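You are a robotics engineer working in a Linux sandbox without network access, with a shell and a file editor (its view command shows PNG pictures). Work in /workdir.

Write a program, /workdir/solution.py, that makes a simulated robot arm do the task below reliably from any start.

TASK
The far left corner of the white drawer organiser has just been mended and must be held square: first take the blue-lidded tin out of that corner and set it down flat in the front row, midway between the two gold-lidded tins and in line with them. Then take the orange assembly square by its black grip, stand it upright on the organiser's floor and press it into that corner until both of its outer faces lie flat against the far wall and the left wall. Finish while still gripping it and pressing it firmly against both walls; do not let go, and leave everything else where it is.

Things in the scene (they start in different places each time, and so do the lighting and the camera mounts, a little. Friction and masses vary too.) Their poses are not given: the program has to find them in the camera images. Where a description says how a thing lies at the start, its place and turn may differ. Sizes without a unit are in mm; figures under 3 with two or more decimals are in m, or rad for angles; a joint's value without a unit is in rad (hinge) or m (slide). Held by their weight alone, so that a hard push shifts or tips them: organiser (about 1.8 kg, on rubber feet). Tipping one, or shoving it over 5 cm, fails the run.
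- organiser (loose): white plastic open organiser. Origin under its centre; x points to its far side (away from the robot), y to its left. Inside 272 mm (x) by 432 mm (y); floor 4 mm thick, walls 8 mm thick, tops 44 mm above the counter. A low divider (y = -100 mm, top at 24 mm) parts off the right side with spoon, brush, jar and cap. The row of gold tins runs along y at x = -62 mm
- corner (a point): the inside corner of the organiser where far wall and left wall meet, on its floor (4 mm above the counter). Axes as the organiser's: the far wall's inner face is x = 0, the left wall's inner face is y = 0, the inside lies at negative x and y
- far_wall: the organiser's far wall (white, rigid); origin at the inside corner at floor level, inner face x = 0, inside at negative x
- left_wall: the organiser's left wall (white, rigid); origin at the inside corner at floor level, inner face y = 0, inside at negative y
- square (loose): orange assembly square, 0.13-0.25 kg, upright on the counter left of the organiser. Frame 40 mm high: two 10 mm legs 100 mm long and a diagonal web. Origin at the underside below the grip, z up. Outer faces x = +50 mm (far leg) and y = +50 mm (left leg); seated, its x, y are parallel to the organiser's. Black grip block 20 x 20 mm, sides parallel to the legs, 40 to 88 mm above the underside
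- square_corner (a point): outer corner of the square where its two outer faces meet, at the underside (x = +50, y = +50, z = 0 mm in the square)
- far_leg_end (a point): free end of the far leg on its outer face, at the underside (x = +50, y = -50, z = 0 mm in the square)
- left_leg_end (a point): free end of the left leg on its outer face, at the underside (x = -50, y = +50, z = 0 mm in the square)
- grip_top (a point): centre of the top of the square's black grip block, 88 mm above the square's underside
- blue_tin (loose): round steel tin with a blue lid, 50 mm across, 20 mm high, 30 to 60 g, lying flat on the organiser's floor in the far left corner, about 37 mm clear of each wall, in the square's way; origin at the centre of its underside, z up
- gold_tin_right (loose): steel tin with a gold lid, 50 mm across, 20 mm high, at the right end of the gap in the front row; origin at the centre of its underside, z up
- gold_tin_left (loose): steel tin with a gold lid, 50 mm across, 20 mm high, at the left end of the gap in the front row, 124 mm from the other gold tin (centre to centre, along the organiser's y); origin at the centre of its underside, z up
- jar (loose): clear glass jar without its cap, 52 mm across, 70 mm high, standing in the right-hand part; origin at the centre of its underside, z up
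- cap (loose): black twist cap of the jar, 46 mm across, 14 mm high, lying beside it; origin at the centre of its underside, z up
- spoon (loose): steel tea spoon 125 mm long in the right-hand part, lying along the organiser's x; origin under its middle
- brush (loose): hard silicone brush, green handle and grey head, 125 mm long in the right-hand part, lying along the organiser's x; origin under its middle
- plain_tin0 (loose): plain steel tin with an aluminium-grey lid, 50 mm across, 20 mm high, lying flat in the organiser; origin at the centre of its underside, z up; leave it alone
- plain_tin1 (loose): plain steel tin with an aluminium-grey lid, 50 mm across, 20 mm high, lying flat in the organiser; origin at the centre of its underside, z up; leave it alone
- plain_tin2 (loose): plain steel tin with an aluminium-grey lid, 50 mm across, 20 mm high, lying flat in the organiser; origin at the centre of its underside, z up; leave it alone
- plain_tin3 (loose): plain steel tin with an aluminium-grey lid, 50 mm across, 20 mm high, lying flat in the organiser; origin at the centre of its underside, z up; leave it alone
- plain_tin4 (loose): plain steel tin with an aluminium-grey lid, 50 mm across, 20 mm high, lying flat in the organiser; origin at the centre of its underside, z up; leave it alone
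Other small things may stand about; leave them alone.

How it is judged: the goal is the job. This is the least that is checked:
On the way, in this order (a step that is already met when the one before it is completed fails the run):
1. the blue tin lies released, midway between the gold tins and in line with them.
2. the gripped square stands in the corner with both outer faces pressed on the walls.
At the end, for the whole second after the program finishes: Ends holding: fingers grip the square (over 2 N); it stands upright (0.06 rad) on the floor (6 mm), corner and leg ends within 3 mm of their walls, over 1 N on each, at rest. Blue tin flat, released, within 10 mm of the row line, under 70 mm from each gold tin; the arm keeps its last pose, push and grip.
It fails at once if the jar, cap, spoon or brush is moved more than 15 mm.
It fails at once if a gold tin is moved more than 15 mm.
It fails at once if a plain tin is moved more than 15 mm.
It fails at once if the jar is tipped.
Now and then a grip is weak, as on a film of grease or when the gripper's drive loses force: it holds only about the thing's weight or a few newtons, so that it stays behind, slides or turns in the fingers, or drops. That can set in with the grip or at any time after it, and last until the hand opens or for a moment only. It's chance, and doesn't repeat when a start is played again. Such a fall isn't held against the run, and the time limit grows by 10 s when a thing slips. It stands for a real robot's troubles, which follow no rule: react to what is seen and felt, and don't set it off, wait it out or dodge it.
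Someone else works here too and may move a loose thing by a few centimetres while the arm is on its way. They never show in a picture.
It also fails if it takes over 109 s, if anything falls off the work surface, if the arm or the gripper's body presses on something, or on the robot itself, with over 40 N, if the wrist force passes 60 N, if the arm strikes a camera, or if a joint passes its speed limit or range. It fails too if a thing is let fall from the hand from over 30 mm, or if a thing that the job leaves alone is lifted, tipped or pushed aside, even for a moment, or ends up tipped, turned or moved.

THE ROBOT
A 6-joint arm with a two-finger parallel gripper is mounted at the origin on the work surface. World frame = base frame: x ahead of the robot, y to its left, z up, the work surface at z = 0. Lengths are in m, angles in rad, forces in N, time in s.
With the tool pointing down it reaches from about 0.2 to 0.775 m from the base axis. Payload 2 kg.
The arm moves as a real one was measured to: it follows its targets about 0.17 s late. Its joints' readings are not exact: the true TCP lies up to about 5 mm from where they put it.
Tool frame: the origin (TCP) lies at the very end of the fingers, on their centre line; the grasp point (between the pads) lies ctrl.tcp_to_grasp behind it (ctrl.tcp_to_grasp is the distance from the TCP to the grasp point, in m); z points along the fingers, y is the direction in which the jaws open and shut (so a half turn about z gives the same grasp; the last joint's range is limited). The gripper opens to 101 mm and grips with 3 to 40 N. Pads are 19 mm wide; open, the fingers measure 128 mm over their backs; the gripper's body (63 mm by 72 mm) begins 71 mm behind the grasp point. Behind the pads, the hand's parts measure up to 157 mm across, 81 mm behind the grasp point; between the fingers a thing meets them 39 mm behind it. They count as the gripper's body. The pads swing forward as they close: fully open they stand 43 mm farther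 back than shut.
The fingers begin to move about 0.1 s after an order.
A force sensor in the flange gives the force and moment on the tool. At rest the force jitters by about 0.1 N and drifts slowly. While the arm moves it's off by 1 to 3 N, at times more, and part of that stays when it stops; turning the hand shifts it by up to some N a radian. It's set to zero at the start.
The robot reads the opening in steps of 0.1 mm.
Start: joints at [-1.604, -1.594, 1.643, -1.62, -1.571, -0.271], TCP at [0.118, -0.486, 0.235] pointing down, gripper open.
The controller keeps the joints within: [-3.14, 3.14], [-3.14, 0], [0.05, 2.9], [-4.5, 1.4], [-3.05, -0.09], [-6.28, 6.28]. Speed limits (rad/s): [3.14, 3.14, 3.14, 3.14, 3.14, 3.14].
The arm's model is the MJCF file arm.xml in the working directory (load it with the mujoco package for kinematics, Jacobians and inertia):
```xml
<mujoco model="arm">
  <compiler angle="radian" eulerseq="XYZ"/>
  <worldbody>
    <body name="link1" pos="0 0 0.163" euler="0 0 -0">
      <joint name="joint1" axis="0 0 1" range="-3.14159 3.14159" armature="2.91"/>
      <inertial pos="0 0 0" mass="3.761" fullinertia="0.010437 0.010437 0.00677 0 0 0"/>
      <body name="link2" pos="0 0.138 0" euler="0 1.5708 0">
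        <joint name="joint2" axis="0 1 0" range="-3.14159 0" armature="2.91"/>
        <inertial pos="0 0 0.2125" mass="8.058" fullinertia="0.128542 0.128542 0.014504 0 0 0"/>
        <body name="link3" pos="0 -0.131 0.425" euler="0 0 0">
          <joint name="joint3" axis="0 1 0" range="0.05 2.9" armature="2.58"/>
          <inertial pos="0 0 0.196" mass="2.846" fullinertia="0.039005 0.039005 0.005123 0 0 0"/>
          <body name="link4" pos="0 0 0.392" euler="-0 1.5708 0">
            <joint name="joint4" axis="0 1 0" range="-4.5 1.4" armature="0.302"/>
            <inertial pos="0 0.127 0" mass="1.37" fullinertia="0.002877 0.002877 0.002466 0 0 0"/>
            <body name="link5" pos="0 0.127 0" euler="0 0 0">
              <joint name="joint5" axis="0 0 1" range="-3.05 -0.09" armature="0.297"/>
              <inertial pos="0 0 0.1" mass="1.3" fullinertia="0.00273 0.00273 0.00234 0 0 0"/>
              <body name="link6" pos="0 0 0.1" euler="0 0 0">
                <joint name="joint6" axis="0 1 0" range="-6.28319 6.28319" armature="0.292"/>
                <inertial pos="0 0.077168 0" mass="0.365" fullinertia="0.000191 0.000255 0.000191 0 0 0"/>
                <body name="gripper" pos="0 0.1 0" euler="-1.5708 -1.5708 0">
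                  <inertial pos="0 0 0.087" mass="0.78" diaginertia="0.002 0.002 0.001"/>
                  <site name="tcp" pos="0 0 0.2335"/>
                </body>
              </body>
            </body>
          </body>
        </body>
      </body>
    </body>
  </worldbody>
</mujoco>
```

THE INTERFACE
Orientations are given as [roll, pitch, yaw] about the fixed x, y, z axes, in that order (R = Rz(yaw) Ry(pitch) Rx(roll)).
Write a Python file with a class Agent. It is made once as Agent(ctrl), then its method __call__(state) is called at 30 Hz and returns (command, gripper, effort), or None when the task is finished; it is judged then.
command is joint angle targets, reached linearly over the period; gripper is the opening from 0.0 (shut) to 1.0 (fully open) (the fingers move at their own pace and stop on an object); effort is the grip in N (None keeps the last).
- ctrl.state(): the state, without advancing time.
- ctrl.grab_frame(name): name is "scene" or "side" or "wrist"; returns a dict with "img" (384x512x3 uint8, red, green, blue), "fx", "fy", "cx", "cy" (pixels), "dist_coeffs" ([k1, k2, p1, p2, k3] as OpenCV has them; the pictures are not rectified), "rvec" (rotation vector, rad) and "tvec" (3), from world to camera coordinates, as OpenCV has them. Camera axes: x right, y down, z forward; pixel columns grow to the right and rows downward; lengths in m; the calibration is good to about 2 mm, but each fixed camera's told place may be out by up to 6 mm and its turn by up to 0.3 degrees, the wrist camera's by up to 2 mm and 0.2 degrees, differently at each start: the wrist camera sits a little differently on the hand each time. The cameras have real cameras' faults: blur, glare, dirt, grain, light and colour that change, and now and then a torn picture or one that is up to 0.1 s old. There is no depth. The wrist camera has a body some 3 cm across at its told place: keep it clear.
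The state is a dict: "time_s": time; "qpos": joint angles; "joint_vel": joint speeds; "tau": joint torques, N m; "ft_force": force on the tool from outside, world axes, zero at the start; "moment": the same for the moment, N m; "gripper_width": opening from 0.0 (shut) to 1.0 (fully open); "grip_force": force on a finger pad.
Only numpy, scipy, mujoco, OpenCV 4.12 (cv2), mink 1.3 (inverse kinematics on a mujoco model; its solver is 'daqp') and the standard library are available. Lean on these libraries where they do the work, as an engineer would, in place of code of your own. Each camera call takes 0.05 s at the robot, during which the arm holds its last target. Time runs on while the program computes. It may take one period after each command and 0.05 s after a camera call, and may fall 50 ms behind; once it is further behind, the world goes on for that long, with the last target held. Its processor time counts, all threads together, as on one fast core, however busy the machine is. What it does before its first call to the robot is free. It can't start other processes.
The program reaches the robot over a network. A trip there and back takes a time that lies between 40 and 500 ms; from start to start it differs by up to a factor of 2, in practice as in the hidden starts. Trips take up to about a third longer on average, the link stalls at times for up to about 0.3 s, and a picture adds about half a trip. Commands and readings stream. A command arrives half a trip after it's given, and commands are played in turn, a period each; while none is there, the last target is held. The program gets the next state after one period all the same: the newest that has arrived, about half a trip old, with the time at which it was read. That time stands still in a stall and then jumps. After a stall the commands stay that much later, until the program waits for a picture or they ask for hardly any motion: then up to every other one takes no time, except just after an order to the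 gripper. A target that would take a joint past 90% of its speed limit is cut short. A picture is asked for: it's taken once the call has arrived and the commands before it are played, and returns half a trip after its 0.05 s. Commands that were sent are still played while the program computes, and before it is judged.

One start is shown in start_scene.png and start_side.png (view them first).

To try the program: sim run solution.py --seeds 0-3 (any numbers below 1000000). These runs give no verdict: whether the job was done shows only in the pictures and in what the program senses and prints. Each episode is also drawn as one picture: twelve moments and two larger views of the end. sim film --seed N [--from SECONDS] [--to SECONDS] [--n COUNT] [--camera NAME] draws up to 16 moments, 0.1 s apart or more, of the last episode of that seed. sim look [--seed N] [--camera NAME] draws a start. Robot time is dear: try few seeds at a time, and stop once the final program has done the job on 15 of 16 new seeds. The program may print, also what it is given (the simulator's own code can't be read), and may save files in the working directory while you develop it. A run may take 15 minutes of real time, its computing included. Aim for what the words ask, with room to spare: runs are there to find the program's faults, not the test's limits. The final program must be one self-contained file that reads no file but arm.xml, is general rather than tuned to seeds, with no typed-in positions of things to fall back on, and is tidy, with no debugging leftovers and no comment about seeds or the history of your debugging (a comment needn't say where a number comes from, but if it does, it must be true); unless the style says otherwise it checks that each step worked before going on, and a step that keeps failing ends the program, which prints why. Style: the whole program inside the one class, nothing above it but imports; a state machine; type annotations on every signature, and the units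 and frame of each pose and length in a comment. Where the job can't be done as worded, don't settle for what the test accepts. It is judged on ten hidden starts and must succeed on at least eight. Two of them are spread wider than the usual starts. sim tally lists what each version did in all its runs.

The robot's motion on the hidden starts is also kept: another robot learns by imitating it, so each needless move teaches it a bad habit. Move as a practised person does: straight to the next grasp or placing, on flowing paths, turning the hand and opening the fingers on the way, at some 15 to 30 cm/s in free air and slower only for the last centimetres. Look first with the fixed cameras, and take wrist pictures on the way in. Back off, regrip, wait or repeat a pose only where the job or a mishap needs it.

View /workdir/start_scene.png

View /workdir/start_side.png

```bash
cd /workdir; ls -la; cat arm.xml; sim --help; sim run --help; sim look --help; sim film --help; nproc; python -V
```

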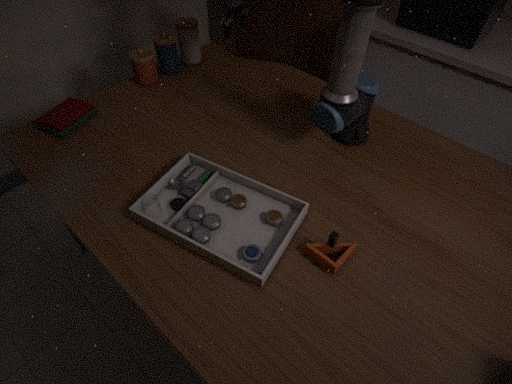

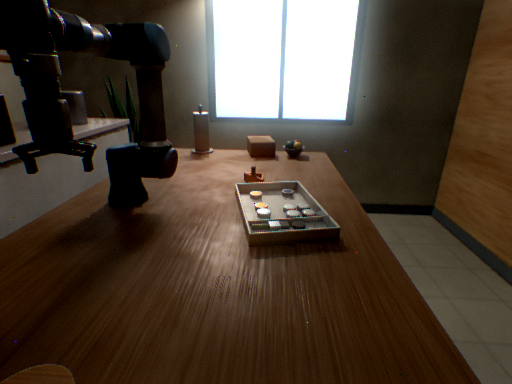

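```text
total 640
drwxr-xr-x  3 agent agent   4096 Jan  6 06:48 .
drwxr-xr-x 23 root  root    4096 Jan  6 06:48 ..
-rw-r--r--  1 agent agent   1909 Jan  1  1970 arm.xml
drwxr-xr-x  2 agent agent   4096 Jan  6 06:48 pics
-rw-r--r--  1 agent agent 375245 Jan  1  1970 start_scene.png
-rw-r--r--  1 agent agent 258506 Jan  1  1970 start_side.png
<mujoco model="arm">
  <compiler angle="radian" eulerseq="XYZ"/>
  <worldbody>
    <body name="link1" pos="0 0 0.163" euler="0 0 -0">
      <joint name="joint1" axis="0 0 1" range="-3.14159 3.14159" armature="2.91"/>
      <inertial pos="0 0 0" mass="3.761" fullinertia="0.010437 0.010437 0.00677 0 0 0"/>
      <body name="link2" pos="0 0.138 0" euler="0 1.5708 0">
        <joint name="joint2" axis="0 1 0" range="-3.14159 0" armature="2.91"/>
        <inertial pos="0 0 0.2125" mass="8.058" fullinertia="0.128542 0.128542 0.014504 0 0 0"/>
        <body name="link3" pos="0 -0.131 0.425" euler="0 0 0">
          <joint name="joint3" axis="0 1 0" range="0.05 2.9" armature="2.58"/>
          <inertial pos="0 0 0.196" mass="2.846" fullinertia="0.039005 0.039005 0.005123 0 0 0"/>
          <body name="link4" pos="0 0 0.392" euler="-0 1.5708 0">
            <joint name="joint4" axis="0 1 0" range="-4.5 1.4" armature="0.302"/>
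            <inertial pos="0 0.127 0" mass="1.37" fullinertia="0.002877 0.002877 0.002466 0 0 0"/>
            <body name="link5" pos="0 0.127 0" euler="0 0 0">
              <joint name="joint5" axis="0 0 1" range="-3.05 -0.09" armature="0.297"/>
              <inertial pos="0 0 0.1" mass="1.3" fullinertia="0.00273 0.00273 0.00234 0 0 0"/>
              <body name="link6" pos="0 0 0.1" euler="0 0 0">
                <joint name="joint6" axis="0 1 0" range="-6.28319 6.28319" armature="0.292"/>
                <inertial pos="0 0.077168 0" mass="0.365" fullinertia="0.000191 0.000255 0.000191 0 0 0"/>
                <body name="gripper" pos="0 0.1 0" euler="-1.5708 -1.5708 0">
                  <inertial pos="0 0 0.087" mass="0.78" diaginertia="0.002 0.002 0.001"/>
                  <site name="tcp" pos="0 0 0.2335"/>
                </body>
              </body>
            </body>
          </body>
        </body>
      </body>
    </body>
  </worldbody>
</mujoco>usage: sim [-h] {run,look,film,tally} ...

positional arguments:
  {run,look,film,tally}

options:
  -h, --help            show this help message and exit
usage: sim run [-h] [--seeds SEEDS] [--film] program

positional arguments:
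  program

options:
  -h, --help     show this help message and exit
  --seeds SEEDS
  --film
usage: sim look [-h] [--seed SEED] [--camera CAMERA]

options:
  -h, --help       show this help message and exit
  --seed SEED
  --camera CAMERA
usage: sim film [-h] [--seed SEED] [--from START] [--to STOP] [--n N]
                [--camera CAMERA]

options:
  -h, --help       show this help message and exit
  --seed SEED
  --from START
  --to STOP
  --n N
  --camera CAMERA
4
Python 3.13.15
```

```bash
cd /workdir; mkdir -p dev data; cat > dev/probe.py <<'E'
import numpy as np, pickle, time, os
class Agent:
    def __init__(s, ctrl):
        s.c=ctrl
        print([a for a in dir(ctrl) if not a.startswith('_')], ctrl.tcp_to_grasp)
        st=ctrl.state(); print(st)
        d={'st':st}
        for n in ('scene','side','wrist','scene','scene'):
            f=ctrl.grab_frame(n); d.setdefault(n,[]).append(f)
            print(n,{k:np.round(v,4) for k,v in f.items() if k!='img'}, ctrl.state()['time_s'])
        pickle.dump(d,open('data/p_%d.pkl'%(time.time()*1000),'wb'))
    def __call__(s,state): return None
E
sim run dev/probe.py --seeds 0-1; ls data pics; sim look --seed 2; sim look --seed 3 --camera wrist; sim tally
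```

```text
seed 0: ran (3.32 s)
  peaks (forces smoothed over 0.04 s; joint_speed as a share of its limit): {'wrist_N': 0.05, 'joint_speed': 0.0}
  printed:
    ['Unreachable', 'grab_frame', 'state', 'tcp_to_grasp'] 0.015
    {'time_s': 0.0, 'qpos': array([-1.604328, -1.593912,  1.643448, -1.620288, -1.5708  , -0.271368]), 'joint_vel': array([ 0.00074841, -0.0005118 , -0.00235894, -0.00038682, -0.00139727,
           -0.00014273]), 'tau': array([ 4.76049556e-02, -2.15097523e+01, -2.24790390e+01, -2.44257372e+00,
           -1.07368312e-02,  2.34304683e-02]), 'ft_force': array([0., 0., 0.]), 'moment': array([-3.59308362e-05, -5.05558344e-04,  3.05817500e-04]), 'grip_force': 0.0, 'gripper_width': 0.9997619047619049}
    scene {'fx': np.float64(343.84), 'fy': np.float64(343.68), 'cx': np.float64(256.3), 'cy': np.float64(191.82), 'dist_coeffs': array([-0.028 ,  0.0185,  0.    ,  0.    ,  0.    ]), 'rvec': array([ 1.0477,  2.5048, -0.9182]), 'tvec': array([ 0.3638, -0.2382,  1.3221])} 0.2917
    side {'fx': np.float64(293.08), 'fy': np.float64(293.168), 'cx': np.float64(257.484), 'cy': np.float64(186.324), 'dist_coeffs': array([-0.0326,  0.0369, -0.0002, -0.0002, -0.0128]), 'rvec': array([ 1.8871,  0.0358, -0.012 ]), 'tvec': array([-0.5421,  0.0632,  1.191 ])} 0.6917
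    wrist {'fx': np.float64(313.336), 'fy': np.float64(312.96), 'cx': np.float64(255.58), 'cy': np.float64(191.188), 'dist_coeffs': array([-0.054 ,  0.0618,  0.    ,  0.0007, -0.0205]), 'rvec': array([-0.36  ,  3.0062,  0.6295]), 'tvec': array([0.0175, 0.3779, 0.6108])} 1.0917
    scene {'fx': np.float64(343.84), 'fy': np.float64(343.68), 'cx': np.float64(256.3), 'cy': np.float64(191.82), 'dist_coeffs': array([-0.028 ,  0.0185,  0.    ,  0.    ,  0.    ]), 'rvec': array([ 1.0477,  2.5048, -0.9182]), 'tvec': array([ 0.3638, -0.2382,  1.3221])} 1.4917
    scene {'fx': np.float64(343.84), 'fy': np.float64(343.68), 'cx': np.float64(256.3), 'cy': np.float64(191.82), 'dist_coeffs': array([-0.028 ,  0.0185,  0.    ,  0.    ,  0.    ]), 'rvec': array([ 1.0477,  2.5048, -0.9182]), 'tvec': array([ 0.3638, -0.2382,  1.3221])} 1.9
seed 1: ran (3.18 s)
  peaks (forces smoothed over 0.04 s; joint_speed as a share of its limit): {'wrist_N': 0.05, 'joint_speed': 0.0}
  printed:
    ['Unreachable', 'grab_frame', 'state', 'tcp_to_grasp'] 0.015
    {'time_s': 0.0, 'qpos': array([-1.604292, -1.593888,  1.6434  , -1.620324, -1.570788, -0.271284]), 'joint_vel': array([-0.00048487,  0.00035757, -0.0020959 ,  0.0002812 ,  0.00203456,
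            0.00141338]), 'tau': array([  0.06031662, -21.58661961, -22.45002655,  -2.4338684 ,
             0.05403897,   0.05457057]), 'ft_force': array([0., 0., 0.]), 'moment': array([0.00585971, 0.00390625, 0.002208  ]), 'grip_force': 0.0, 'gripper_width': 0.9997619047619049}
    scene {'fx': np.float64(343.84), 'fy': np.float64(343.68), 'cx': np.float64(256.3), 'cy': np.float64(191.82), 'dist_coeffs': array([-0.028 ,  0.0185,  0.    ,  0.    ,  0.    ]), 'rvec': array([ 1.0903,  2.474 , -0.9152]), 'tvec': array([ 0.3448, -0.2576,  1.294 ])} 0.2667
    side {'fx': np.float64(293.08), 'fy': np.float64(293.168), 'cx': np.float64(257.484), 'cy': np.float64(186.324), 'dist_coeffs': array([-0.0326,  0.0369, -0.0002, -0.0002, -0.0128]), 'rvec': array([ 1.903e+00,  1.400e-03, -3.880e-02]), 'tvec': array([-0.5375,  0.0834,  1.1838])} 0.65
    wrist {'fx': np.float64(313.336), 'fy': np.float64(312.96), 'cx': np.float64(255.58), 'cy': np.float64(191.188), 'dist_coeffs': array([-0.054 ,  0.0618,  0.    ,  0.0007, -0.0205]), 'rvec': array([-0.36  ,  3.0062,  0.6295]), 'tvec': array([0.0175, 0.3779, 0.6108])} 1.025
    scene {'fx': np.float64(343.84), 'fy': np.float64(343.68), 'cx': np.float64(256.3), 'cy': np.float64(191.82), 'dist_coeffs': array([-0.028 ,  0.0185,  0.    ,  0.    ,  0.    ]), 'rvec': array([ 1.0903,  2.474 , -0.9152]), 'tvec': array([ 0.3448, -0.2576,  1.294 ])} 1.4
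    scene {'fx': np.float64(343.84), 'fy': np.float64(343.68), 'cx': np.float64(256.3), 'cy': np.float64(191.82), 'dist_coeffs': array([-0.028 ,  0.0185,  0.    ,  0.    ,  0.    ]), 'rvec': array([ 1.0903,  2.474 , -0.9152]), 'tvec': array([ 0.3448, -0.2576,  1.294 ])} 1.775
2 run
data:
p_1799218128950.pkl
p_1799218129955.pkl

pics:
picture: /workdir/pics/look_1.png
picture: /workdir/pics/look_2.png
version 1, dev/probe.py: 2 runs, on seeds 0-1; peak wrist force 0 N, highest fall 0 mm, largest shift of a thing to be left alone 0 mm
The program as it stands hasn't run.
```

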